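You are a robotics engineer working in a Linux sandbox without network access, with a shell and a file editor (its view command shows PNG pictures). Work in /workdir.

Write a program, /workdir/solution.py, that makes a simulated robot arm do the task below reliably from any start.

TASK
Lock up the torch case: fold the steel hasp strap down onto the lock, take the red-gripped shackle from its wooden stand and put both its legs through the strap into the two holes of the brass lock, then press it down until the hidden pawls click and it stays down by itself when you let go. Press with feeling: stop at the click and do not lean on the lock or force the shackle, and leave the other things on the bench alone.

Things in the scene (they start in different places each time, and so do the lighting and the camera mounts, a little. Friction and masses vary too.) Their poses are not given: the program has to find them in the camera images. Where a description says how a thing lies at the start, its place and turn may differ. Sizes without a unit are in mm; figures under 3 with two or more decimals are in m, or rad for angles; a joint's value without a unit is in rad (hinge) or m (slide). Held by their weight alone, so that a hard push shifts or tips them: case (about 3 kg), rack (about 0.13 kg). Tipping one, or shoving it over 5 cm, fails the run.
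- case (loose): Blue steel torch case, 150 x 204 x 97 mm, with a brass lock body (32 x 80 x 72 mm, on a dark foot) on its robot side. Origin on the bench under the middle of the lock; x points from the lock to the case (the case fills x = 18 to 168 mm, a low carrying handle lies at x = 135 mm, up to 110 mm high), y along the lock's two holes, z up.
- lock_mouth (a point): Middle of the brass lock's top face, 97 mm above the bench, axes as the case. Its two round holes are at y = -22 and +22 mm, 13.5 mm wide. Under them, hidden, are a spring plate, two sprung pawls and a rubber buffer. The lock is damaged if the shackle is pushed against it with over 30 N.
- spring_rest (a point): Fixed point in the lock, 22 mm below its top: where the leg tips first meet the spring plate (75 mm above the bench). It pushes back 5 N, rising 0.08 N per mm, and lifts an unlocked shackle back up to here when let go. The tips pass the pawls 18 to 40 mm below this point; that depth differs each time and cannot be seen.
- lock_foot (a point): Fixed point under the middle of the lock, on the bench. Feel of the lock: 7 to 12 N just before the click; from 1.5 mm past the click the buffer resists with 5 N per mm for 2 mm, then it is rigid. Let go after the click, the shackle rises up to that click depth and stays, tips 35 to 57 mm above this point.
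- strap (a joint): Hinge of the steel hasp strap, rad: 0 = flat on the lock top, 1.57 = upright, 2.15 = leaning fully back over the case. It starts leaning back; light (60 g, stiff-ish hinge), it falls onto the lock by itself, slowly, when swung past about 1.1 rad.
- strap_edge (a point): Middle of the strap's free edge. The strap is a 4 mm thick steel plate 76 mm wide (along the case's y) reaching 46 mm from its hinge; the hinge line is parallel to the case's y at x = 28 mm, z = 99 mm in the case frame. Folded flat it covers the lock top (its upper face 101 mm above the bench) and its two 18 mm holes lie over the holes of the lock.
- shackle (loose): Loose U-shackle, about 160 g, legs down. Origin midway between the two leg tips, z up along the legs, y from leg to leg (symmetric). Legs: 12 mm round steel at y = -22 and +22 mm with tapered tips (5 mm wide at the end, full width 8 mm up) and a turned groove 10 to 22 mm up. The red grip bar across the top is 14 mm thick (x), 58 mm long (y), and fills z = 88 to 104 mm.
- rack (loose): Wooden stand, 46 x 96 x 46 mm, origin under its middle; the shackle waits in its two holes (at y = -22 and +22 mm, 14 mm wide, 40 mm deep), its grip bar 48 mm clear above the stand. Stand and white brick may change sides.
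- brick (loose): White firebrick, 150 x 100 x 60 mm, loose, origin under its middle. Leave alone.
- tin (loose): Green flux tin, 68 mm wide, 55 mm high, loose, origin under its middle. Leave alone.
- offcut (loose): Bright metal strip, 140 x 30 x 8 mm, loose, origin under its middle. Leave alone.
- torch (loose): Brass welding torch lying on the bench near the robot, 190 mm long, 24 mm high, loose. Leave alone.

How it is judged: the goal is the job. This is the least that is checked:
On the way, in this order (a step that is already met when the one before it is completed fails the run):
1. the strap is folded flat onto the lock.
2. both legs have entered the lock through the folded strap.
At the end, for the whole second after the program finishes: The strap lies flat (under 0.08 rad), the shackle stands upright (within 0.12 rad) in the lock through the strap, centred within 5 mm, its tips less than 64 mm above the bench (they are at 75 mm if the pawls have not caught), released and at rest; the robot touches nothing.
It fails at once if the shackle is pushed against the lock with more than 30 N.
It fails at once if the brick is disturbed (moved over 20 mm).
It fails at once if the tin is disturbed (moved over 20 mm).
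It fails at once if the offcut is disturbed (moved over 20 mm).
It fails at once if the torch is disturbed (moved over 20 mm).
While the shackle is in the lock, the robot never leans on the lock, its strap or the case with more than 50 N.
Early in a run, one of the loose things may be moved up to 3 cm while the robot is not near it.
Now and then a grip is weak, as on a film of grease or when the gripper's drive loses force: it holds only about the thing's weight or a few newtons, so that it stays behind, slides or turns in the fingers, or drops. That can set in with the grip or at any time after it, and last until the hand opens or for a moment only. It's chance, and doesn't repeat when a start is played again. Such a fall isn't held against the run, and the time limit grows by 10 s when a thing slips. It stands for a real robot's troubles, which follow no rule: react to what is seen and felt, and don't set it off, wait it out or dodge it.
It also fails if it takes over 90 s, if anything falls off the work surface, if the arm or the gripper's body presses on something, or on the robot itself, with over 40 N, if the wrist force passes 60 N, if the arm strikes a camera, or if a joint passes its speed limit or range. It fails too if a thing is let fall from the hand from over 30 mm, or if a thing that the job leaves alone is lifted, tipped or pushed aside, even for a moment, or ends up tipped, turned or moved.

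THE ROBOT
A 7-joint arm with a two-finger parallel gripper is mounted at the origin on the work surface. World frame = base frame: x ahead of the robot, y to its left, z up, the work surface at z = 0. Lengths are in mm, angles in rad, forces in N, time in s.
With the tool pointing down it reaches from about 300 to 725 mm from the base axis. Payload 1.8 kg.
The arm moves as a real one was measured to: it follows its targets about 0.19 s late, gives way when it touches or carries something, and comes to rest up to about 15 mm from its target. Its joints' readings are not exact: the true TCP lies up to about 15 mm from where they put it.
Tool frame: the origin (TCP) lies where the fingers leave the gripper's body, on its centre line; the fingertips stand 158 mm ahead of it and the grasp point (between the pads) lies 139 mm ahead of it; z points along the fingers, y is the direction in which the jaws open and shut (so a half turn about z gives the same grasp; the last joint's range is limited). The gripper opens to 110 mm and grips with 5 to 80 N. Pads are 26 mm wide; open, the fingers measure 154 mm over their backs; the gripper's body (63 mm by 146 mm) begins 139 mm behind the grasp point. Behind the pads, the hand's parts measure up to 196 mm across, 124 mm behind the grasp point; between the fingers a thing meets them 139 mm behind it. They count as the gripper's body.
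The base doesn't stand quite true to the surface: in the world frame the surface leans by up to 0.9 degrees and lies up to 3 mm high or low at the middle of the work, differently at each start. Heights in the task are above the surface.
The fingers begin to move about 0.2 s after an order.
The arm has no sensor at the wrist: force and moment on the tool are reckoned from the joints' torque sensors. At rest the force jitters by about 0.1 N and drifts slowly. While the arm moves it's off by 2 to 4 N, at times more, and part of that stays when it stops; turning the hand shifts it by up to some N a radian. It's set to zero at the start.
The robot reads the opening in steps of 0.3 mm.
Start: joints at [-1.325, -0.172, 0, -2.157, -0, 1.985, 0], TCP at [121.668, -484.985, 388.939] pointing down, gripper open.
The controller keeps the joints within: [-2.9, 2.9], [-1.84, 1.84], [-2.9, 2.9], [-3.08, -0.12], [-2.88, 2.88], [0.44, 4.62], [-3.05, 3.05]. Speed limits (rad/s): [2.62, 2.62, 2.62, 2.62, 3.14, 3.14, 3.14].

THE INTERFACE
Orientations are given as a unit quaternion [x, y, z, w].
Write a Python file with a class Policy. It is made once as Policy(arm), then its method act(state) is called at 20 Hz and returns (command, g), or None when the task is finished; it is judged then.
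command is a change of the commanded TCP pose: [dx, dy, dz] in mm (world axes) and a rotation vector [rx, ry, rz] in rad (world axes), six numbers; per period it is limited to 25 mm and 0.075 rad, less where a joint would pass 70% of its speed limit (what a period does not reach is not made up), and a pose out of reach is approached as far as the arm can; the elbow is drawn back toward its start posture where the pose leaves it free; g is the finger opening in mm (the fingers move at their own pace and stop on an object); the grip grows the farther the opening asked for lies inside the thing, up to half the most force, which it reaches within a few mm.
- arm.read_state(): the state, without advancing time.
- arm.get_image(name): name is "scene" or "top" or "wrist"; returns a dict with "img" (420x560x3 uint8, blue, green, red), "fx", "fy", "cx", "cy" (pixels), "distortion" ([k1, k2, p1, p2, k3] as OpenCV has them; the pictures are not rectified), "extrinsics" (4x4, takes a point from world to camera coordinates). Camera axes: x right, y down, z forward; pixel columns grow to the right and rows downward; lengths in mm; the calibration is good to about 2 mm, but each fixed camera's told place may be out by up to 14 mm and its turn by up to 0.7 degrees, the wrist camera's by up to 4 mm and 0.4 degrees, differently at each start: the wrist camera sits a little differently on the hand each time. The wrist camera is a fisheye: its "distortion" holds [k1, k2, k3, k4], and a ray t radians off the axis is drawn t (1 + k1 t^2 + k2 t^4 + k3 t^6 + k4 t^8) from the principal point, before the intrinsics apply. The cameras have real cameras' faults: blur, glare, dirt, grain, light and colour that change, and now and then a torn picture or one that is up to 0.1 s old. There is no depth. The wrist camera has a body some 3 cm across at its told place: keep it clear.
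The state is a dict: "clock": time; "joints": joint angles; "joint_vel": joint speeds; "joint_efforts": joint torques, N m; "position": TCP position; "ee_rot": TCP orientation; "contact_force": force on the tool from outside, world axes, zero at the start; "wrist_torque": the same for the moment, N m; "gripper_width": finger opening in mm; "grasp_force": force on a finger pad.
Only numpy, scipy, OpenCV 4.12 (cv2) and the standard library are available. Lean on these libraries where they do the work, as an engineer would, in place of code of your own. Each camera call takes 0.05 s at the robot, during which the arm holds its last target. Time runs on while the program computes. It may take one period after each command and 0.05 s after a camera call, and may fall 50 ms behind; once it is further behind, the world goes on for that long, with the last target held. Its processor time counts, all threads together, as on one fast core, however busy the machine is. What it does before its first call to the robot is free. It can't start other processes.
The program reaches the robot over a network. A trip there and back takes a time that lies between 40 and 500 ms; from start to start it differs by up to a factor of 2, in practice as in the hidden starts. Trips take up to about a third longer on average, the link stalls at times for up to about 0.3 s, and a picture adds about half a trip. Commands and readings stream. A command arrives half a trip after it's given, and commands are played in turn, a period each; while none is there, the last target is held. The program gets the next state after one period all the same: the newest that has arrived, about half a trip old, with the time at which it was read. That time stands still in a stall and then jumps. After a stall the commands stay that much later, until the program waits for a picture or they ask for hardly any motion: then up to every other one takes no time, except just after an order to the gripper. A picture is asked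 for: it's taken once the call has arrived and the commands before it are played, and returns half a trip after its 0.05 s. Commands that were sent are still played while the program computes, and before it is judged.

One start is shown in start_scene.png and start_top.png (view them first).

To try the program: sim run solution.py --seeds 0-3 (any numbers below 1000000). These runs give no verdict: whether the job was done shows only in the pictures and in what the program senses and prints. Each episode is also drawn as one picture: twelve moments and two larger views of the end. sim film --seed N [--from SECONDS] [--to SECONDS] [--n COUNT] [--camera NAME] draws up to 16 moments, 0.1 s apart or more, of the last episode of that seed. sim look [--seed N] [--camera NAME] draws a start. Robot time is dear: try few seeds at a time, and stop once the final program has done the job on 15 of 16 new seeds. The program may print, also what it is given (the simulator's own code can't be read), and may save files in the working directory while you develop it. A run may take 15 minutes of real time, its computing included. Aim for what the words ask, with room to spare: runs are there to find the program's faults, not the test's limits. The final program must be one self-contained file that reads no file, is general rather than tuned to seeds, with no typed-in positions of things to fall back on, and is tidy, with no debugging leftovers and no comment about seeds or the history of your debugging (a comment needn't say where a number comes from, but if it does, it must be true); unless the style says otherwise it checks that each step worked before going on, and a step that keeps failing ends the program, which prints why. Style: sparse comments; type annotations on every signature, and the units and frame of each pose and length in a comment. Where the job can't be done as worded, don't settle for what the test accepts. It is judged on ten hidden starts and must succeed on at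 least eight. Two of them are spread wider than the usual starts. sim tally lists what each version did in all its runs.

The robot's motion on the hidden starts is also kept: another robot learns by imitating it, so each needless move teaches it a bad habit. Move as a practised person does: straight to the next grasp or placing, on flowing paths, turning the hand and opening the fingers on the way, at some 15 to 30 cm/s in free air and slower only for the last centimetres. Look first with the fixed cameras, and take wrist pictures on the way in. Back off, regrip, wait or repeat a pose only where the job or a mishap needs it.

View /workdir/start_scene.png

View /workdir/start_top.png

```bash
cd /workdir; ls -la; sim --help; nproc; python3 -c "import cv2,scipy,numpy,sys;print(cv2.__version__,scipy.__version__,numpy.__version__,sys.version)"
```

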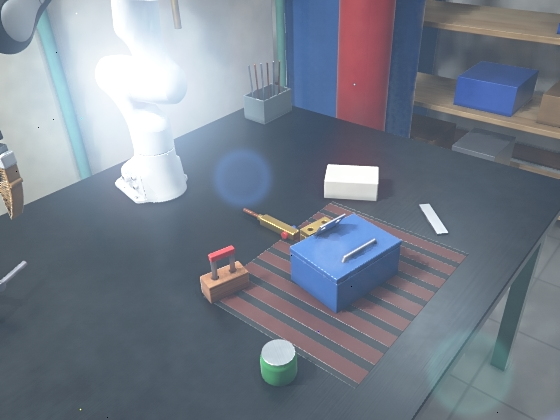

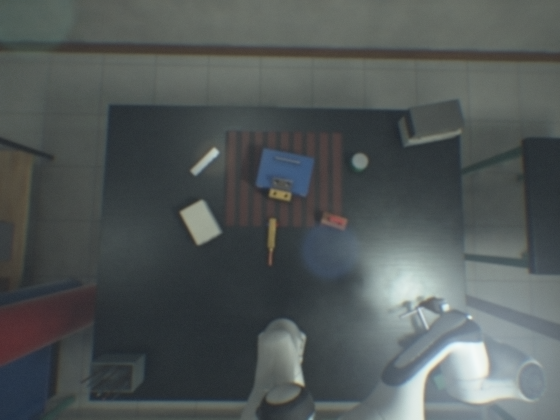

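```text
total 516
drwxr-xr-x  3 agent agent   4096 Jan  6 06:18 .
drwxr-xr-x 23 root  root    4096 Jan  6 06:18 ..
drwxr-xr-x  2 agent agent   4096 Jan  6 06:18 pics
-rw-r--r--  1 agent agent 255874 Jan  1  1970 start_scene.png
-rw-r--r--  1 agent agent 254890 Jan  1  1970 start_top.png
usage: sim [-h] {run,look,film,tally} ...

positional arguments:
  {run,look,film,tally}

options:
  -h, --help            show this help message and exit
4
4.12.0 1.16.1 2.3.5 3.13.15 (main, Aug  5 2026, 12:25:43) [GCC 15.3.0]
```

```bash
cd /workdir; ls pics; for c in run look film tally; do sim $c --help; done; python3 -c "
import cv2
for n,(x,y,w,h) in dict(scene=(180,170,240,180),top=(220,120,160,120)).items():
    im=cv2.imread(f'start_{n}.png')[y:y+h,x:x+w]
    cv2.imwrite(f'/tmp/z_{n}.png',cv2.resize(im,(1200,900),interpolation=cv2.INTER_CUBIC))
"
```

View /tmp/z_scene.png

View /tmp/z_top.png

```text
usage: sim run [-h] [--seeds SEEDS] [--film] program

positional arguments:
  program

options:
  -h, --help     show this help message and exit
  --seeds SEEDS
  --film
usage: sim look [-h] [--seed SEED] [--camera CAMERA]

options:
  -h, --help       show this help message and exit
  --seed SEED
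  --camera CAMERA
usage: sim film [-h] [--seed SEED] [--from START] [--to STOP] [--n N]
                [--camera CAMERA]

options:
  -h, --help       show this help message and exit
  --seed SEED
  --from START
  --to STOP
  --n N
  --camera CAMERA
usage: sim tally [-h] [program]

positional arguments:
  program

options:
  -h, --help  show this help message and exit
```

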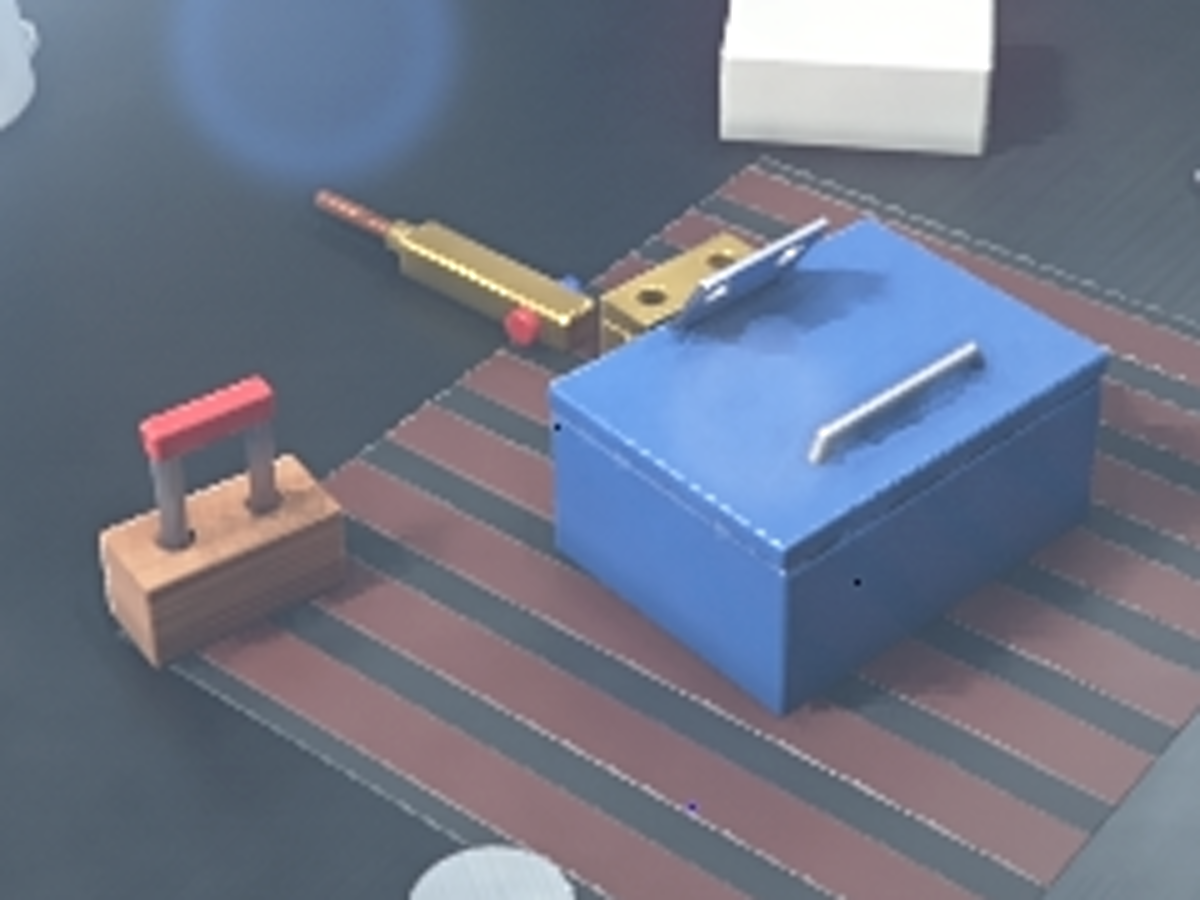

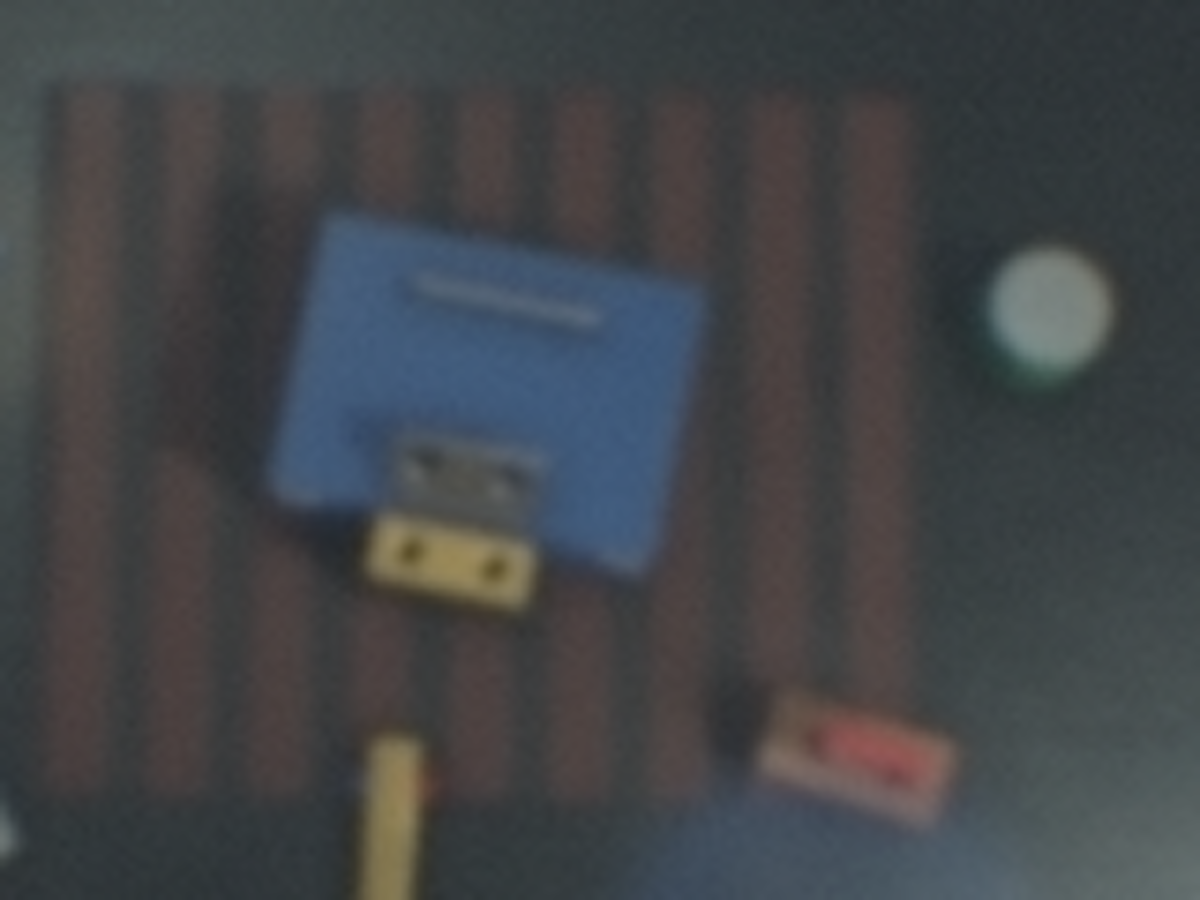

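```bash
cd /workdir; time sim look --seed 1; sim look --seed 1 --camera wrist; sim look --seed 1 --camera top; ls pics
mkdir -p dev data; cat > dev/probe0.py <<'E'
import pickle, numpy as np, time
np.set_printoptions(precision=3,suppress=True)
class Policy:
    def __init__(s,arm): s.arm=arm
    def act(s,st):
        print(st)
        d={}
        for n in ('top','scene','wrist'):
            d[n]=s.arm.get_image(n); print(n,{k:v for k,v in d[n].items() if k!='img'}, s.arm.read_state()['clock'])
        d['st']=s.arm.read_state()
        pickle.dump(d,open(f'data/start_{time.time_ns()}.pkl','wb'))
        return None
E
time sim run dev/probe0.py --seeds 0; ls data pics
```

```text
picture: /workdir/pics/look_1.png
picture: /workdir/pics/look_2.png
picture: /workdir/pics/look_3.png
look_1.png
look_2.png
look_3.png
seed 0: ran (2.57 s)
  peaks (forces smoothed over 0.04 s; joint_speed as a share of its limit): {'wrist_N': 0.06, 'joint_speed': 0.0}
  printed:
    {'clock': 0.0, 'joints': array([-1.325, -0.17 ,  0.   , -2.156,  0.   ,  1.985,  0.   ]), 'joint_vel': array([-0.001, -0.001, -0.001, -0.001,  0.001,  0.002,  0.   ]), 'joint_efforts': array([ -0.055, -26.905,  -0.233,  25.213,   0.746,   2.657,   0.056]), 'position': array([ 121.719, -485.184,  388.388]), 'ee_rot': array([ 0.788, -0.615, -0.   , -0.   ]), 'contact_force': array([0., 0., 0.]), 'wrist_torque': array([-0.001, -0.001, -0.002]), 'grasp_force': 0.0, 'gripper_width': 110.432}
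    top {'fx': 304.7566666666667, 'fy': 304.7566666666667, 'cx': 287.94666666666666, 'cy': 209.07999999999998, 'distortion': array([0., 0., 0., 0., 0.]), 'extrinsics': array([[  -0.013,   -1.   ,   -0.007,  -15.257],
           [  -0.996,    0.014,   -0.091,  533.088],
           [   0.091,    0.006,   -0.996, 1205.668],
           [   0.   ,    0.   ,    0.   ,    1.   ]])} 0.2667
    scene {'fx': 525.4375, 'fy': 525.4375, 'cx': 290.52500000000003, 'cy': 213.35, 'distortion': array([0.073, 0.   , 0.   , 0.   , 0.   ]), 'extrinsics': array([[   0.784,    0.621,    0.007, -394.484],
           [   0.36 ,   -0.447,   -0.819,  -90.922],
           [  -0.505,    0.645,   -0.574, 1573.847],
           [   0.   ,    0.   ,    0.   ,    1.   ]])} 0.7333
    wrist {'fx': 232.00187499999998, 'fy': 232.29062500000003, 'cx': 276.4025, 'cy': 208.84375, 'distortion': array([-0.018, -0.001, -0.001,  0.   ]), 'extrinsics': array([[ -0.97 ,  -0.244,   0.   ,  -7.686],
           [ -0.237,   0.944,   0.229, 456.398],
           [ -0.056,   0.222,  -0.973, 570.77 ],
           [  0.   ,   0.   ,   0.   ,   1.   ]])} 1.15
1 run
data:
start_1799216366080305980.pkl

pics:
look_1.png
look_2.png
look_3.png

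real	0m5.010s
user	0m0.043s
sys	0m0.036s

real	0m11.370s
user	0m0.040s
sys	0m0.028s
```

```bash
cd /workdir; for s in 2 3 4 5 6 7 8 9 10; do sim look --seed $s --camera top;  sim look --seed $s --camera scene; done >/dev/null; python3 -c "
import cv2,numpy as np
ims=[cv2.imread(f'pics/look_{i}.png') for i in range(1,22)]
print([i.shape for i in ims[:5]])
t=[ims[i] for i in range(3,21,2)]; s=[ims[i] for i in range(4,21,2)]
cv2.imwrite('/tmp/t.png',np.vstack([np.hstack(t[i:i+3]) for i in (0,3,6)]))
cv2.imwrite('/tmp/s.png',np.vstack([np.hstack(s[i:i+3]) for i in (0,3,6)]))
import pickle,glob
from scipy.spatial.transform import Rotation as R
np.set_printoptions(precision=3,suppress=True)
d=pickle.load(open(glob.glob('data/start*')[0],'rb'))
T=np.eye(4);T[:3,:3]=R.from_quat(d['st']['ee_rot']).as_matrix();T[:3,3]=d['st']['position']
print(T);print(np.linalg.inv(T)@np.linalg.inv(d['wrist']['extrinsics']))
for n in ('top','scene'):print(np.linalg.inv(d[n]['extrinsics']))
"
```

View /tmp/t.png

View /tmp/s.png

View /workdir/pics/look_2.png

```text
[(420, 560, 3), (420, 560, 3), (420, 560, 3), (420, 560, 3), (420, 560, 3)]
[[   0.243   -0.97    -0.     121.716]
 [  -0.97    -0.243    0.001 -485.185]
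 [  -0.001   -0.      -1.     388.386]
 [   0.       0.       0.       1.   ]]
[[  0.     -0.974  -0.228  74.686]
 [  1.      0.      0.      7.314]
 [ -0.     -0.228   0.974 -62.794]
 [  0.      0.      0.      1.   ]]
[[  -0.013   -0.996    0.091  420.349]
 [  -1.       0.014    0.006  -29.341]
 [  -0.007   -0.091   -0.996 1249.199]
 [   0.       0.       0.       1.   ]]
[[   0.784    0.36    -0.505 1137.194]
 [   0.621   -0.447    0.645 -810.281]
 [   0.007   -0.819   -0.574  831.332]
 [   0.       0.       0.       1.   ]]
```

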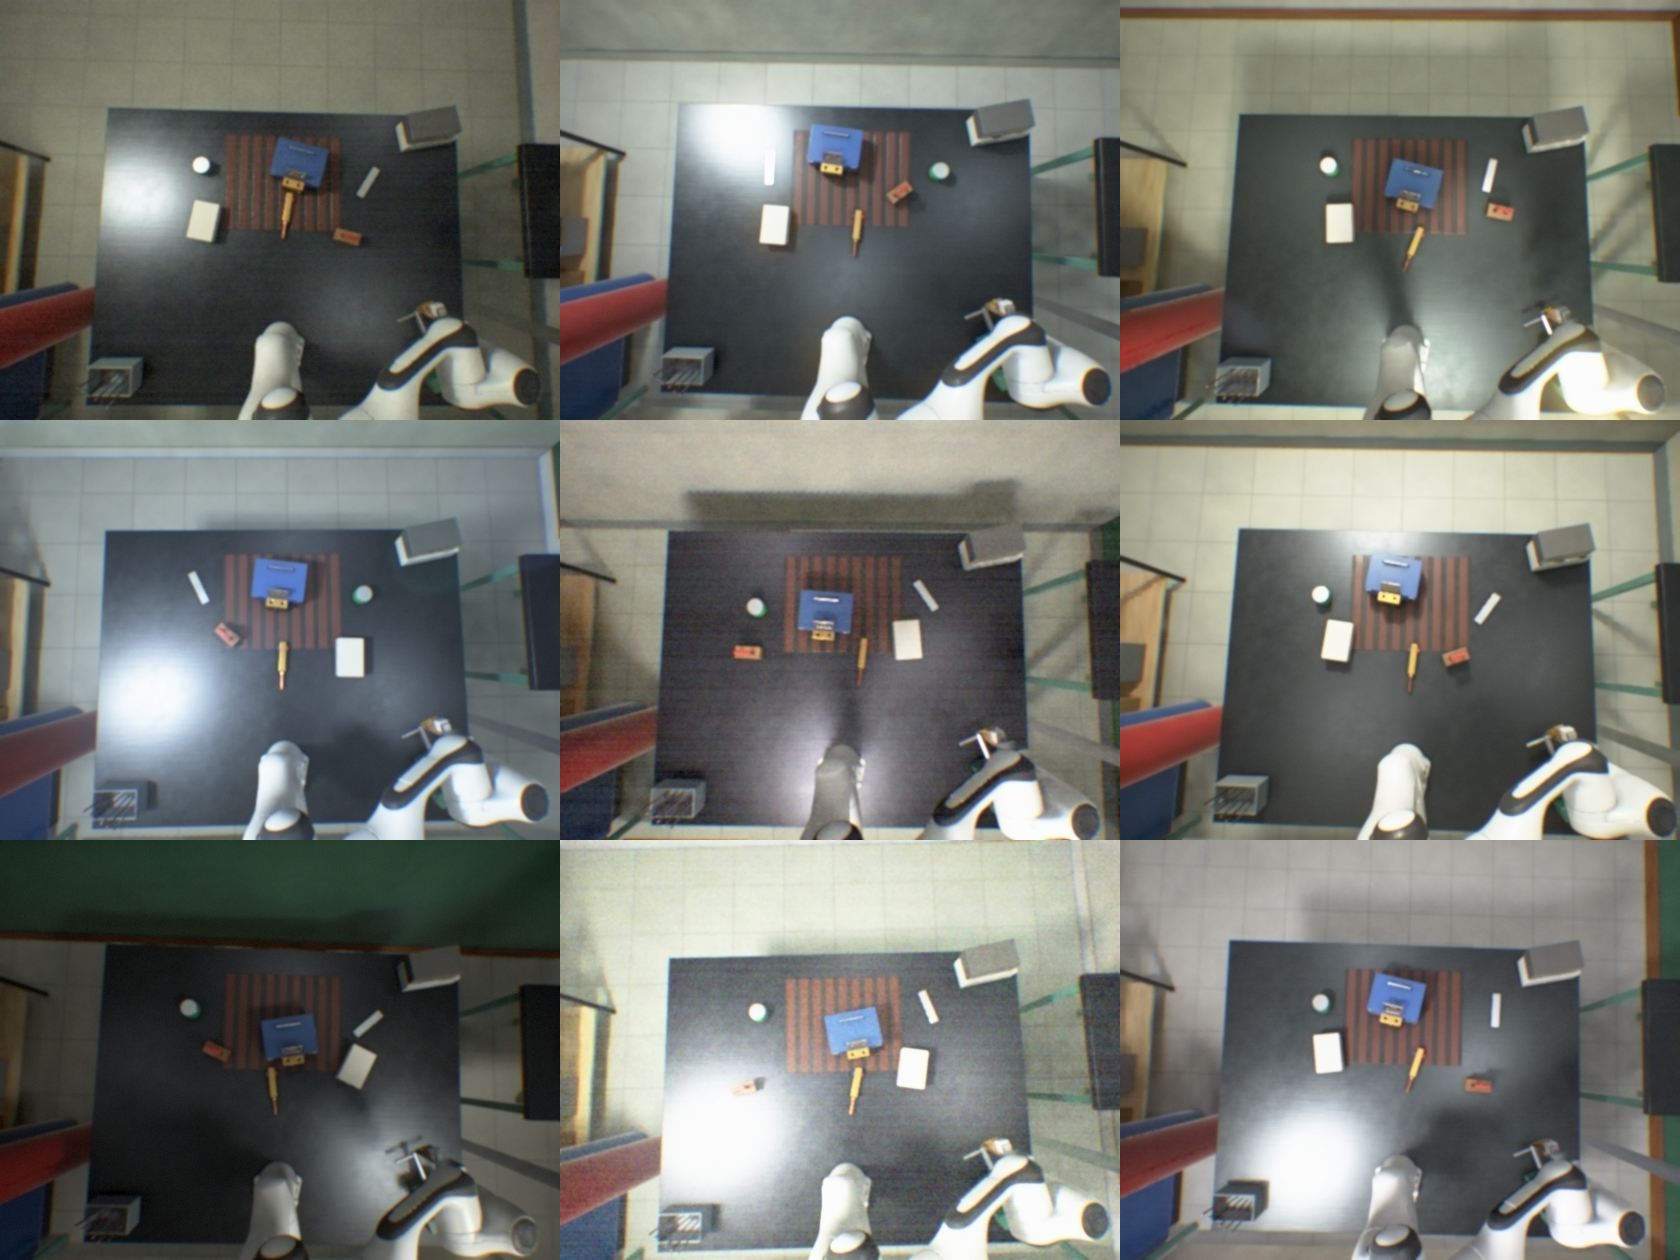

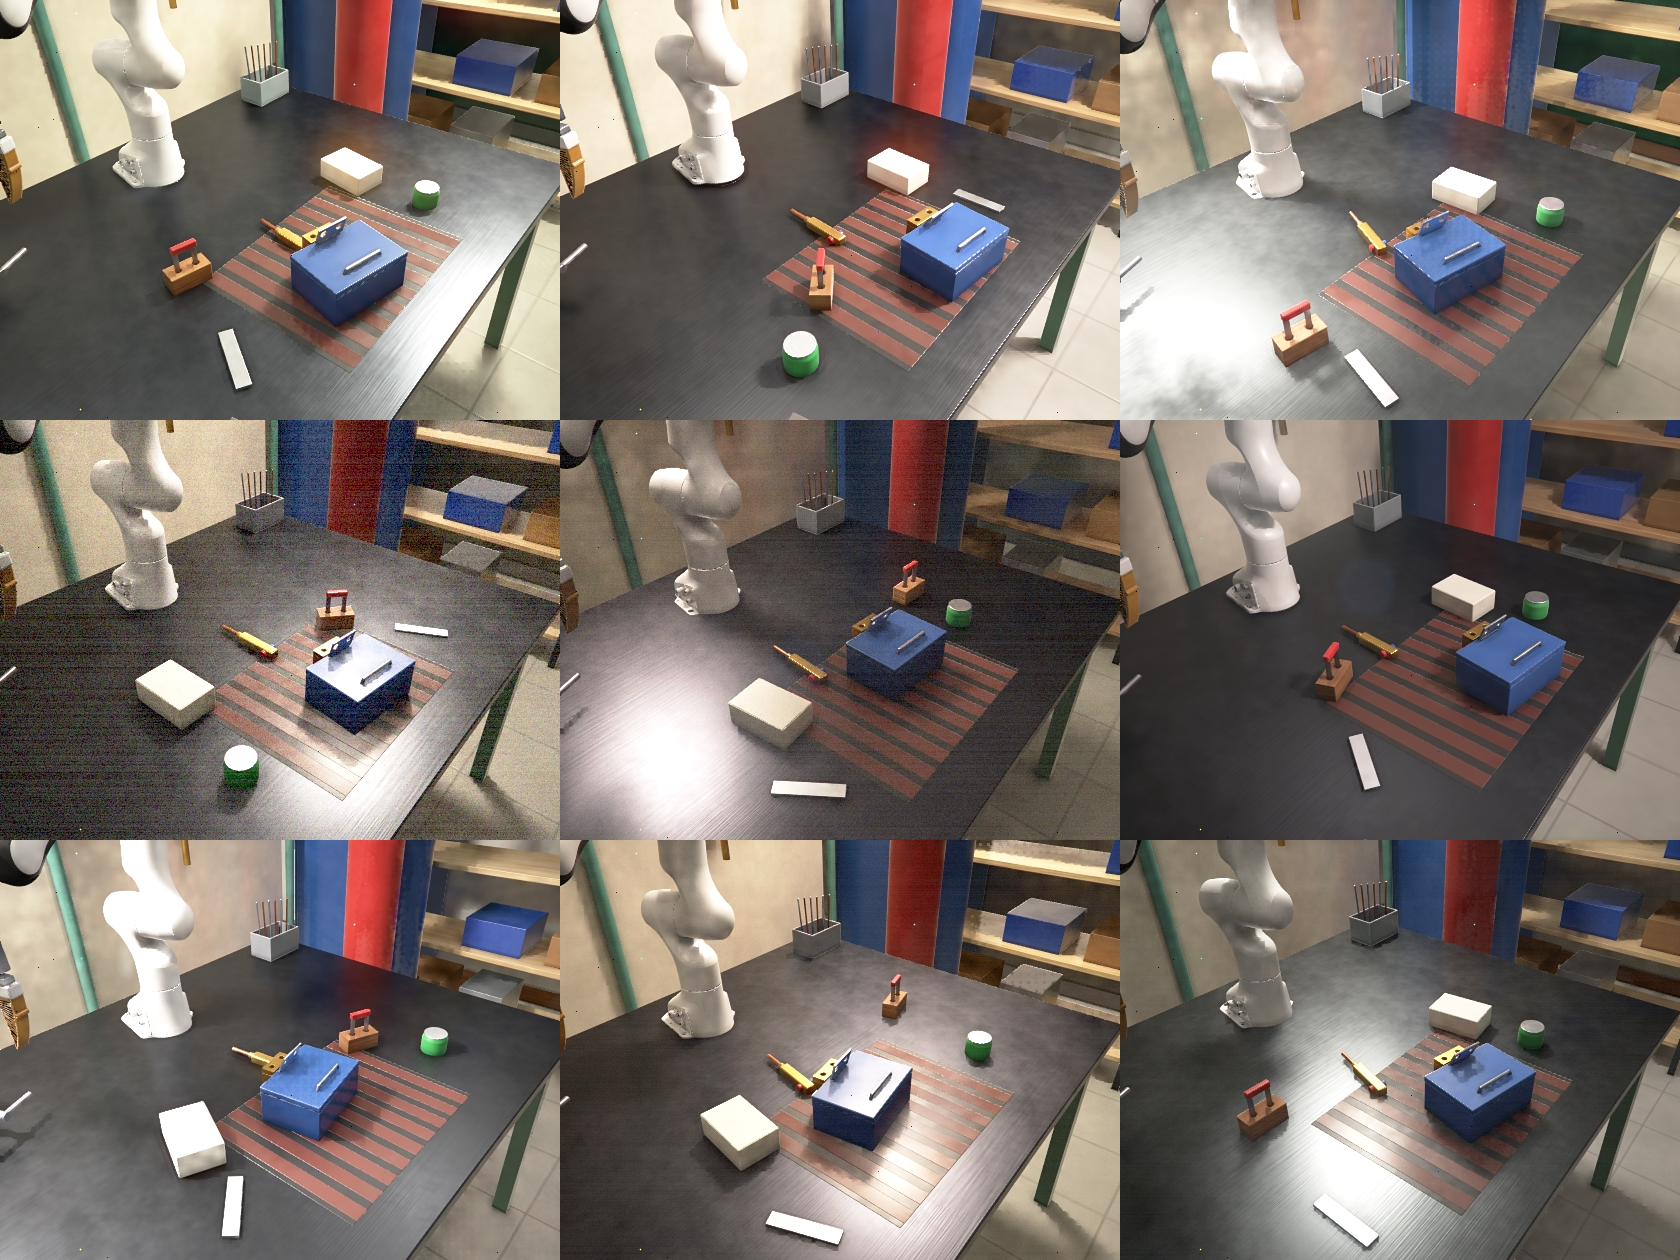

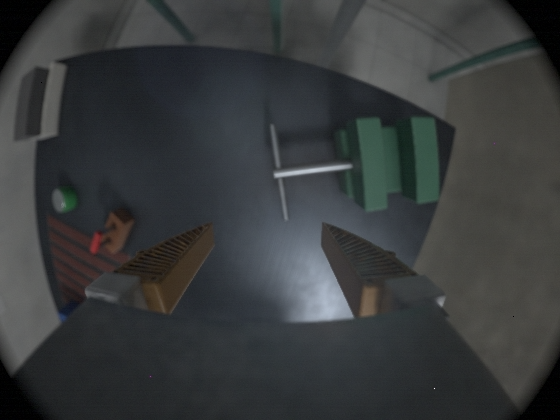

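```bash
cd /workdir; cat > dev/common.py <<'E'
import pickle, numpy as np, time, cv2
from scipy.spatial.transform import Rotation as Rot
np.set_printoptions(precision=3,suppress=True,linewidth=200)
class View:
    def __init__(s,d,fish):
        s.img=d['img'];s.K=np.array([[d['fx'],0,d['cx']],[0,d['fy'],d['cy']],[0,0,1]]);s.D=np.asarray(d['distortion'],float);s.E=np.asarray(d['extrinsics']);s.fish=fish
    def plane(s,x0,y0,z,step,nx,ny):
        H=s.E[:3]@np.array([[step,0,x0],[0,step,y0],[0,0,z],[0,0,1.]])
        f=cv2.fisheye.initUndistortRectifyMap if s.fish else cv2.initUndistortRectifyMap
        m=f(s.K,s.D,np.linalg.inv(H),np.eye(3),(nx,ny),cv2.CV_32FC1)
        return cv2.remap(s.img,*m,cv2.INTER_LINEAR)
E
python3 -c "
exec(open('dev/common.py').read())
import glob
d=pickle.load(open(glob.glob('data/start*')[0],'rb'))
o=[View(d[n],n=='wrist').plane(250,-450,100,1,600,900) for n in ('top','scene','wrist')]
cv2.imwrite('/tmp/a.png',np.hstack(o))
"
```

View /tmp/a.png

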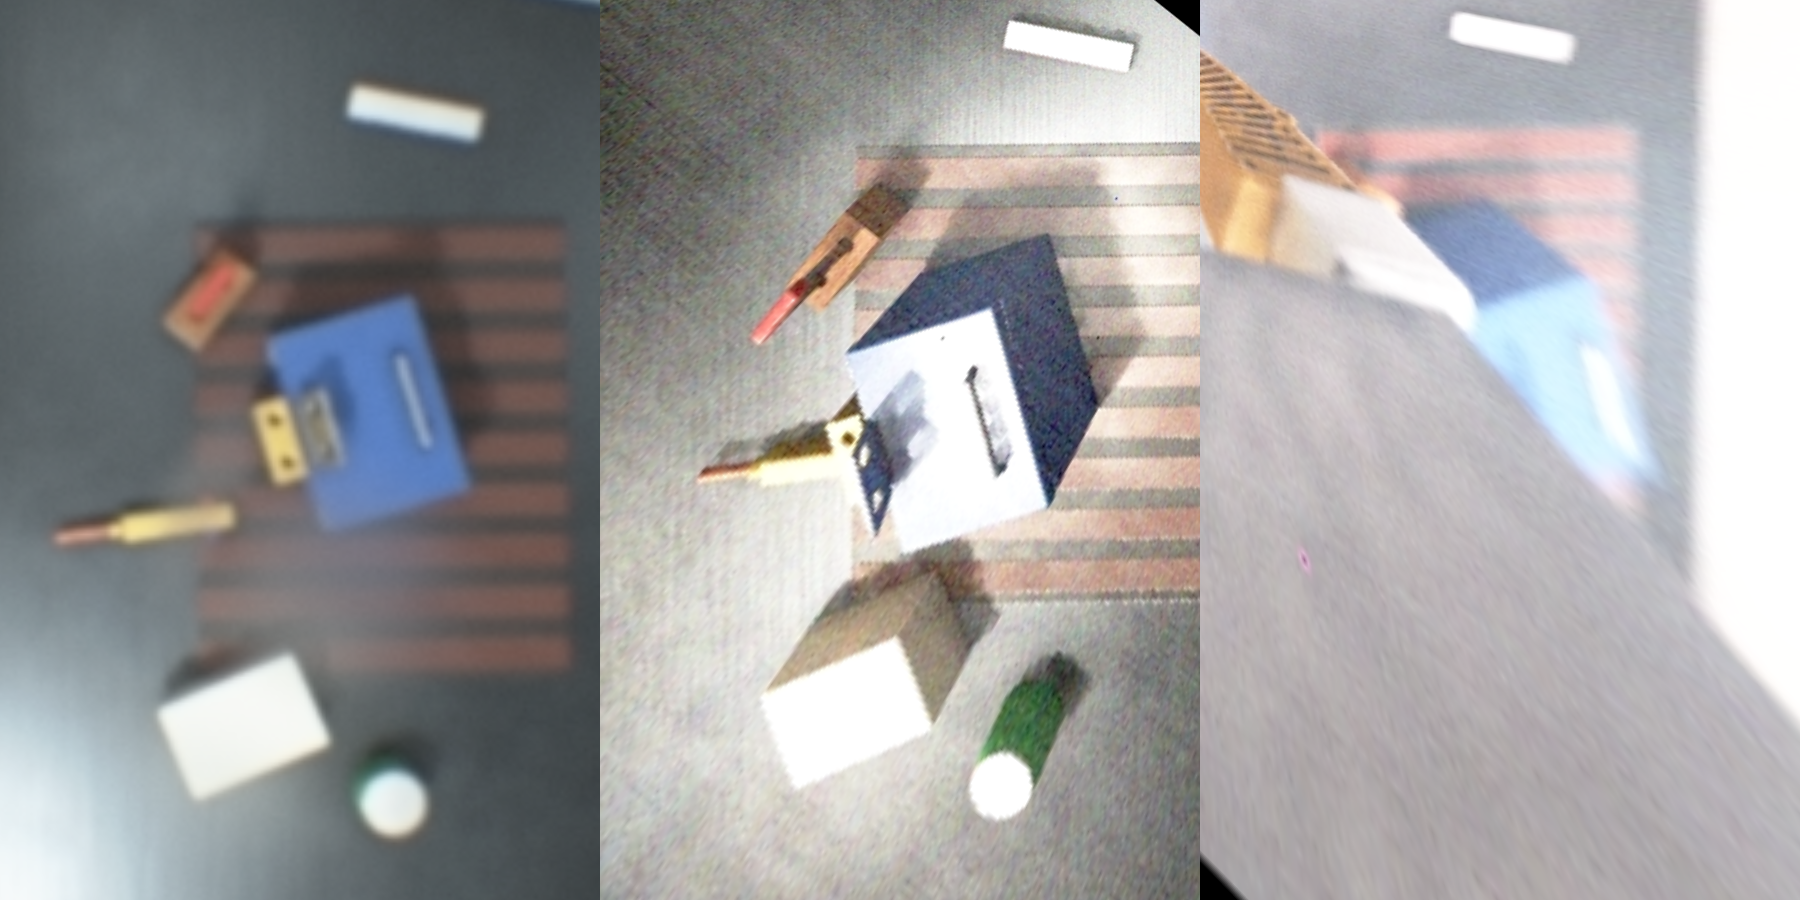

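```bash
cd /workdir; cat dev/common.py > dev/probe1.py; cat >> dev/probe1.py <<'E'
def down(yaw): return Rot.from_euler('z',yaw)*Rot.from_euler('x',np.pi)
class Policy:
    def __init__(s,arm):
        s.arm=arm; s.gen=None; s.log=[]; s.pics=[]
    def act(s,st):
        s.st=st
        if s.gen is None:
            s.p=st['position'].copy(); s.R=Rot.from_quat(st['ee_rot']); s.g=110; s.gen=s.run()
        r=next(s.gen,None)
        s.log.append((st,s.p.copy(),s.R.as_quat(),s.g))
        if r is None: pickle.dump((s.log,s.pics),open('data/p1.pkl','wb'))
        return r
    def cmd(s,p,R):
        c=np.r_[p-s.p,(R*s.R.inv()).as_rotvec()]; s.p=p.copy(); s.R=R; return c,s.g
    def move(s,p,yaw,v=250):
        p=np.array(p,float)+[0,0,158]; p0=s.p.copy();R0=s.R; rv=(down(yaw)*R0.inv()).as_rotvec()
        n=int(max(np.linalg.norm(p-p0)/v*1.3,np.linalg.norm(rv)/0.7,0.5)*20)
        for i in range(1,n+1):
            u=i/n;u=u*u*(3-2*u); yield s.cmd(p0+(p-p0)*u,Rot.from_rotvec(rv*u)*R0)
    def wait(s,n):
        for i in range(n): yield s.cmd(s.p,s.R)
    def pic(s,name='wrist'):
        d=s.arm.get_image(name); d['st']=s.arm.read_state(); d['name']=name; d['i']=len(s.log); s.pics.append(d)
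    def run(s):
        L=np.array([528,-8,0]);y=-0.285;ex=np.array([np.cos(y),np.sin(y),0]);Z=np.array([0,0,1])
        s.g=36
        yield from s.move(L+60*ex+190*Z,y); s.pic(); yield from s.wait(10); s.pic(); yield from s.wait(10)
        yield from s.move(L+90*ex+125*Z,y,120); yield from s.wait(10); s.pic()
        yield from s.move(L+5*ex+125*Z,y,80); s.pic()
        yield from s.move(L+5*ex+170*Z,y); s.pic(); s.g=90
        yield from s.move([462,-163,160],0.54); s.pic(); yield from s.wait(20); s.pic(); s.pic('top'); s.pic('scene')
        yield from s.move([462,-163,125],0.54); yield from s.wait(20); s.pic()
        for k in range(20): yield s.cmd(s.p+[0.3,0,0],s.R)
        for k in range(30): yield s.cmd(s.p+[-0.3,0,0],s.R)
        for k in range(30): yield s.cmd(s.p+[0,0.3,0.3],s.R)
        yield from s.wait(10); s.pic()
E
sim run dev/probe1.py --seeds 0; python3 -c "import matplotlib" ; python3 -c "
exec(open('dev/common.py').read())
log,pics=pickle.load(open('data/p1.pkl','rb'))
ims=[p['img'] for p in pics]
cv2.imwrite('/tmp/a.png',np.vstack([np.hstack(ims[i:i+3]) for i in (0,3,6)]))
for i,(st,p,q,g) in enumerate(log):
    if i%4==0: print(i,round(st['clock'],2),p,st['position']-p,(Rot.from_quat(st['ee_rot'])*Rot.from_quat(q).inv()).as_rotvec(),st['contact_force'],round(st['gripper_width'],1))
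for d in pics:
  if d['name']=='wrist':
    T=np.eye(4);T[:3,:3]=Rot.from_quat(d['st']['ee_rot']).as_matrix();T[:3,3]=d['st']['position']
    print(d['i'],d['st']['clock'],(np.linalg.inv(T)@np.linalg.inv(d['extrinsics']))[:3,3])
"
```

View /tmp/a.png

```text
seed 0: ran (21.77 s)
  peaks (forces smoothed over 0.04 s; joint_speed as a share of its limit): {'wrist_N': 6.9, 'joint_speed': 0.46}
seed 0 drawn, picture: /workdir/pics/film_2_0.png
1 run
0 0.0 [ 122.017 -484.888  388.362] [-0.298 -0.296  0.026] [ 0.     0.    -0.001] [0. 0. 0.] 110.4
4 0.08 [ 128.874 -478.083  387.765] [-7.157 -7.101  0.621] [ 0.     0.    -0.016] [-0.06  -0.14   0.084] 110.4
8 0.27 [ 143.945 -463.128  386.453] [-22.228 -22.058   1.937] [ 0.    0.   -0.05] [-0.017 -0.111 -0.012] 110.4
12 0.48 [ 166.097 -441.145  384.524] [-41.821 -43.034   3.26 ] [ 0.001  0.001 -0.094] [-1.27  -0.882 -0.328] 61.7
16 0.67 [ 194.197 -413.26   382.077] [-60.102 -65.714   2.648] [ 0.007  0.006 -0.136] [-1.572 -1.532  0.016] 36.4
20 0.88 [ 227.113 -380.596  379.211] [-72.152 -81.764   2.579] [ 0.011  0.014 -0.16 ] [-1.973 -1.249  0.244] 35.9
24 1.08 [ 263.71  -344.278  376.025] [-82.139 -93.116   4.571] [ 0.012  0.018 -0.177] [-2.142 -1.074 -0.359] 35.9
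28 1.27 [ 302.857 -305.43   372.616] [ -90.942 -101.725    6.424] [ 0.014  0.02  -0.196] [-2.224 -1.365  1.016] 35.9
32 1.46 [ 343.42  -265.178  369.085] [ -99.206 -108.763    7.736] [ 0.015  0.023 -0.215] [-2.334 -0.579 -0.518] 35.9
36 1.68 [ 384.266 -224.644  365.528] [ -98.964 -106.704    8.142] [ 0.012  0.024 -0.215] [-3.433  0.44  -1.079] 35.9
40 1.88 [ 424.263 -184.953  362.046] [ -99.668 -105.134    8.356] [ 0.007  0.023 -0.216] [-3.431 -0.38  -1.337] 35.9
44 2.08 [ 462.277 -147.23   358.736] [-98.981 -97.832   9.494] [-0.003  0.019 -0.207] [-4.87  -0.811 -1.133] 35.9
48 2.28 [ 497.175 -112.598  355.697] [-99.668 -89.435   7.964] [-0.014  0.015 -0.195] [-6.458  0.289 -0.597] 35.9
52 2.48 [527.824 -82.183 353.029] [-95.752 -81.613   7.559] [-0.012  0.008 -0.182] [-5.661 -1.337 -1.086] 35.9
56 2.67 [553.092 -57.109 350.829] [-85.542 -69.53    7.211] [ 0.002  0.001 -0.161] [-5.453 -0.846 -0.617] 35.9
60 2.88 [571.845 -38.499 349.196] [-71.019 -54.99    6.046] [ 0.004  0.001 -0.127] [-6.004 -1.971 -0.526] 35.9
64 3.08 [582.951 -27.478 348.229] [-54.862 -40.317   4.328] [ 0.005 -0.    -0.091] [-4.528 -1.366 -1.192] 35.9
68 3.27 [585.58  -24.869 348.   ] [-34.34  -21.836   1.77 ] [ 0.007 -0.004 -0.048] [-6.276 -2.32   0.384] 35.9
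72 3.91 [585.58  -24.869 348.   ] [-3.215  0.967 -3.219] [ 0.014 -0.011  0.006] [-8.012 -1.494 -1.135] 35.9
76 4.12 [585.58  -24.869 348.   ] [-3.069  0.345 -2.77 ] [ 0.014 -0.011  0.005] [-8.118 -1.084 -1.06 ] 35.9
80 4.77 [585.58  -24.869 348.   ] [-2.564  0.108 -3.302] [ 0.007 -0.01   0.005] [-7.936 -0.809 -1.042] 35.9
84 4.95 [585.58  -24.869 348.   ] [-2.528  0.068 -3.277] [ 0.007 -0.01   0.005] [-7.855 -0.684 -1.044] 35.9
88 5.17 [585.947 -24.977 347.172] [-2.829 -0.191 -2.508] [ 0.006 -0.01   0.004] [-8.055 -1.091 -0.819] 35.9
92 5.37 [593.044 -27.056 331.148] [-9.802  1.7   13.353] [ 0.004 -0.01   0.004] [-7.742 -0.742 -0.75 ] 35.9
96 5.56 [604.236 -30.335 305.88 ] [-20.889   4.888  38.444] [ 0.002 -0.01   0.003] [-7.72  -0.825 -0.729] 35.9
100 5.75 [612.971 -32.894 286.159] [-29.494   6.843  54.087] [ 0.002 -0.003  0.002] [-6.747 -1.407  0.95 ] 35.9
104 5.96 [614.37  -33.304 283.   ] [-24.997   5.097  37.796] [ 0.009  0.006 -0.001] [-6.632 -2.23   0.714] 35.9
108 6.16 [614.37  -33.304 283.   ] [-13.998   1.551  14.206] [ 0.013  0.006 -0.002] [-8.246 -0.455 -0.051] 35.9
112 6.36 [614.37  -33.304 283.   ] [-8.076  0.135  0.395] [ 0.015  0.011 -0.004] [-5.506 -1.143 -0.336] 35.9
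116 7.02 [609.529 -31.886 283.   ] [-0.223 -1.001 -1.995] [ 0.009  0.011 -0.002] [-6.933 -0.363 -0.795] 35.9
120 7.22 [597.129 -28.253 283.   ] [12.171 -4.751 -2.013] [ 0.009  0.011 -0.003] [-6.937 -0.224 -0.683] 35.9
124 7.41 [580.354 -23.338 283.   ] [28.941 -9.582 -2.144] [ 0.007  0.011 -0.002] [-6.774 -0.578 -0.736] 35.9
128 7.61 [562.384 -18.074 283.   ] [ 45.338 -12.885  -3.558] [0.005 0.015 0.001] [-4.677 -0.832 -0.444] 35.9
132 7.82 [546.404 -13.392 283.   ] [ 51.621 -13.712  -5.559] [0.001 0.017 0.007] [-2.991 -1.171 -0.898] 35.9
136 8.0 [535.596 -10.225 283.   ] [ 48.113 -12.722  -5.097] [-0.005  0.019  0.014] [-3.978 -1.471 -0.403] 35.9
140 8.21 [532.798  -9.406 284.26 ] [34.197 -8.737 -5.241] [-0.008  0.016  0.018] [-3.943 -1.888  0.346] 35.9
144 8.85 [532.798  -9.406 305.5  ] [  4.343  -2.529 -25.748] [-0.011  0.021  0.017] [-5.169 -1.555 -0.28 ] 35.9
148 9.03 [532.798  -9.406 326.74 ] [  4.273  -2.864 -47.118] [-0.011  0.02   0.017] [-5.372 -1.675 -0.26 ] 35.9
152 9.74 [529.499 -16.564 327.534] [ 5.397  4.538 -2.912] [-0.015 -0.01  -0.027] [-6.248 -2.807 -1.973] 35.9
156 9.95 [517.116 -43.427 325.785] [17.492 31.249 -1.296] [-0.015 -0.009 -0.171] [-5.988 -3.041 -1.173] 35.9
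160 10.14 [499.706 -81.198 323.326] [34.717 67.718  1.089] [-0.014 -0.01  -0.371] [-5.808 -1.405 -0.793] 42.7
164 10.33 [ 481.738 -120.18   320.788] [49.998 92.557  1.873] [-0.014 -0.006 -0.498] [-5.283 -0.618  0.091] 88.1
168 10.55 [ 467.679 -150.679  318.802] [50.005 85.502  0.236] [-0.015  0.007 -0.48 ] [-6.874 -1.055 -0.231] 90.0
172 10.74 [ 462. -163.  318.] [36.969 57.237 -0.31 ] [-0.011  0.016 -0.358] [-7.056 -2.836  0.089] 90.0
176 11.37 [ 462. -163.  318.] [ 3.797 -1.997 -2.643] [ 0.006  0.021 -0.025] [-8.572 -5.739 -1.635] 90.0
180 11.57 [ 462. -163.  318.] [ 3.759 -1.979 -2.761] [ 0.006  0.02  -0.02 ] [-8.231 -5.538 -1.698] 90.0
184 11.78 [ 462. -163.  318.] [ 3.811 -1.872 -2.756] [ 0.006  0.02  -0.019] [-8.16  -5.668 -1.648] 90.0
188 11.97 [ 462. -163.  318.] [ 4.141 -0.946 -2.739] [ 0.006  0.02  -0.017] [-8.041 -6.333 -1.949] 90.0
192 12.16 [ 462. -163.  318.] [ 4.399 -0.195 -2.721] [ 0.005  0.02  -0.015] [-8.154 -6.387 -1.949] 90.0
196 13.63 [ 462.   -163.    305.68] [ 4.261 -0.48   9.638] [ 0.004  0.021 -0.016] [-8.037 -6.058 -1.735] 90.0
200 13.83 [ 462.   -163.    286.64] [ 4.264 -0.482 28.66 ] [ 0.004  0.021 -0.016] [-8.208 -6.101 -1.731] 90.0
204 14.03 [ 462. -163.  283.] [ 3.688 -0.31  29.286] [ 0.002  0.017 -0.015] [-8.161 -5.526 -0.236] 90.0
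208 14.24 [ 462. -163.  283.] [ 0.54   0.679 14.671] [-0.     0.013 -0.015] [-8.574 -5.956  0.822] 90.0
212 14.43 [ 462. -163.  283.] [-0.836  1.066  1.205] [ 0.     0.018 -0.014] [-7.923 -6.843 -0.216] 90.0
216 14.62 [ 462. -163.  283.] [-0.423  0.856 -0.691] [-0.001  0.018 -0.014] [-8.127 -6.78   0.594] 90.0
220 14.84 [ 462. -163.  283.] [-0.285  0.712 -0.598] [-0.001  0.017 -0.014] [-8.281 -6.664  0.17 ] 90.0
224 15.47 [ 462.6 -163.   283. ] [-0.913  0.606 -0.568] [-0.002  0.017 -0.014] [-8.28  -6.633  0.027] 90.0
228 15.68 [ 463.8 -163.   283. ] [-2.118  0.588 -0.565] [-0.002  0.017 -0.014] [-8.159 -6.684  0.217] 90.0
232 15.88 [ 465. -163.  283.] [-3.263  0.647 -0.548] [-0.002  0.017 -0.013] [-8.396 -6.628  0.204] 90.0
236 16.07 [ 466.2 -163.   283. ] [-4.234  0.903 -0.482] [-0.003  0.016 -0.013] [-8.501 -6.505  0.068] 90.0
240 16.27 [ 467.4 -163.   283. ] [-5.196  1.176 -0.416] [-0.003  0.016 -0.012] [-8.605 -6.714  0.085] 90.0
244 16.4 [ 467.4 -163.   283. ] [-5.037  1.345 -0.371] [-0.004  0.015 -0.012] [-8.972 -6.741 -0.16 ] 90.0
248 16.68 [ 466.2 -163.   283. ] [-3.503  1.695 -0.274] [-0.004  0.015 -0.011] [-8.766 -6.586 -0.342] 90.0
252 16.88 [ 465. -163.  283.] [-2.139  1.887 -0.237] [-0.005  0.014 -0.01 ] [-8.77  -6.485 -0.546] 90.0
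256 17.07 [ 463.8 -163.   283. ] [-1.017  1.667 -0.234] [-0.005  0.014 -0.011] [-8.724 -6.277 -0.425] 90.0
260 17.27 [ 462.6 -163.   283. ] [ 0.044  1.268 -0.232] [-0.005  0.014 -0.011] [-8.58  -6.359 -0.686] 90.0
264 17.48 [ 461.4 -163.   283. ] [ 1.116  0.904 -0.231] [-0.005  0.014 -0.012] [-8.605 -6.463 -0.703] 90.0
268 17.65 [ 460.2 -163.   283. ] [ 2.216  0.612 -0.227] [-0.005  0.014 -0.013] [-8.668 -6.74  -1.252] 90.0
272 17.88 [ 459. -163.  283.] [ 3.266  0.186 -0.223] [-0.005  0.014 -0.013] [-8.733 -6.192 -1.251] 90.0
276 18.06 [ 459.  -161.8  284.2] [ 3.137 -1.379 -1.423] [-0.005  0.014 -0.013] [-8.326 -6.128 -1.017] 90.0
280 18.27 [ 459.  -160.6  285.4] [ 2.782 -2.925 -2.877] [-0.005  0.015 -0.013] [-8.218 -6.157 -1.026] 90.0
284 18.48 [ 459.  -159.4  286.6] [ 2.599 -3.94  -4.346] [-0.005  0.016 -0.012] [-7.881 -6.746 -0.663] 90.0
288 18.67 [ 459.  -158.2  287.8] [ 2.946 -4.154 -5.545] [-0.005  0.016 -0.01 ] [-8.342 -6.981 -0.902] 90.0
292 18.87 [ 459. -157.  289.] [ 3.31  -4.307 -6.743] [-0.006  0.016 -0.008] [-8.24  -7.52  -0.954] 90.0
296 19.07 [ 459.  -155.8  290.2] [ 3.672 -4.561 -7.665] [-0.006  0.015 -0.006] [-7.957 -8.197 -1.289] 90.0
300 19.27 [ 459.  -154.6  291.4] [ 4.077 -4.906 -7.851] [-0.007  0.013 -0.004] [-8.107 -7.502 -1.638] 90.0
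304 19.47 [ 459. -154.  292.] [ 4.514 -4.627 -7.17 ] [-0.008  0.011 -0.002] [-8.451 -7.541 -2.118] 90.0
308 19.68 [ 459. -154.  292.] [ 4.943 -3.732 -5.946] [-0.009  0.009  0.   ] [-8.145 -7.01  -1.769] 90.0
312 19.88 [ 459. -154.  292.] [ 5.32  -2.94  -4.878] [-0.009  0.007  0.002] [-8.282 -6.985 -1.694] 90.0
68 3.725 [ 69.514  12.655 -64.229]
78 4.6583 [ 74.55    7.428 -62.911]
113 6.8667 [ 74.209   7.537 -62.009]
140 8.65 [ 81.332   6.847 -62.421]
150 9.6417 [ 76.526   6.821 -42.599]
173 11.225 [ 84.023   5.841 -63.385]
193 12.6667 [ 74.721   7.291 -62.806]
223 15.425 [ 74.698   7.31  -62.794]
313 20.3333 [ 74.685   7.317 -62.794]
Traceback (most recent call last):
  File "<string>", line 1, in <module>
    import matplotlib
ModuleNotFoundError: No module named 'matplotlib'
```

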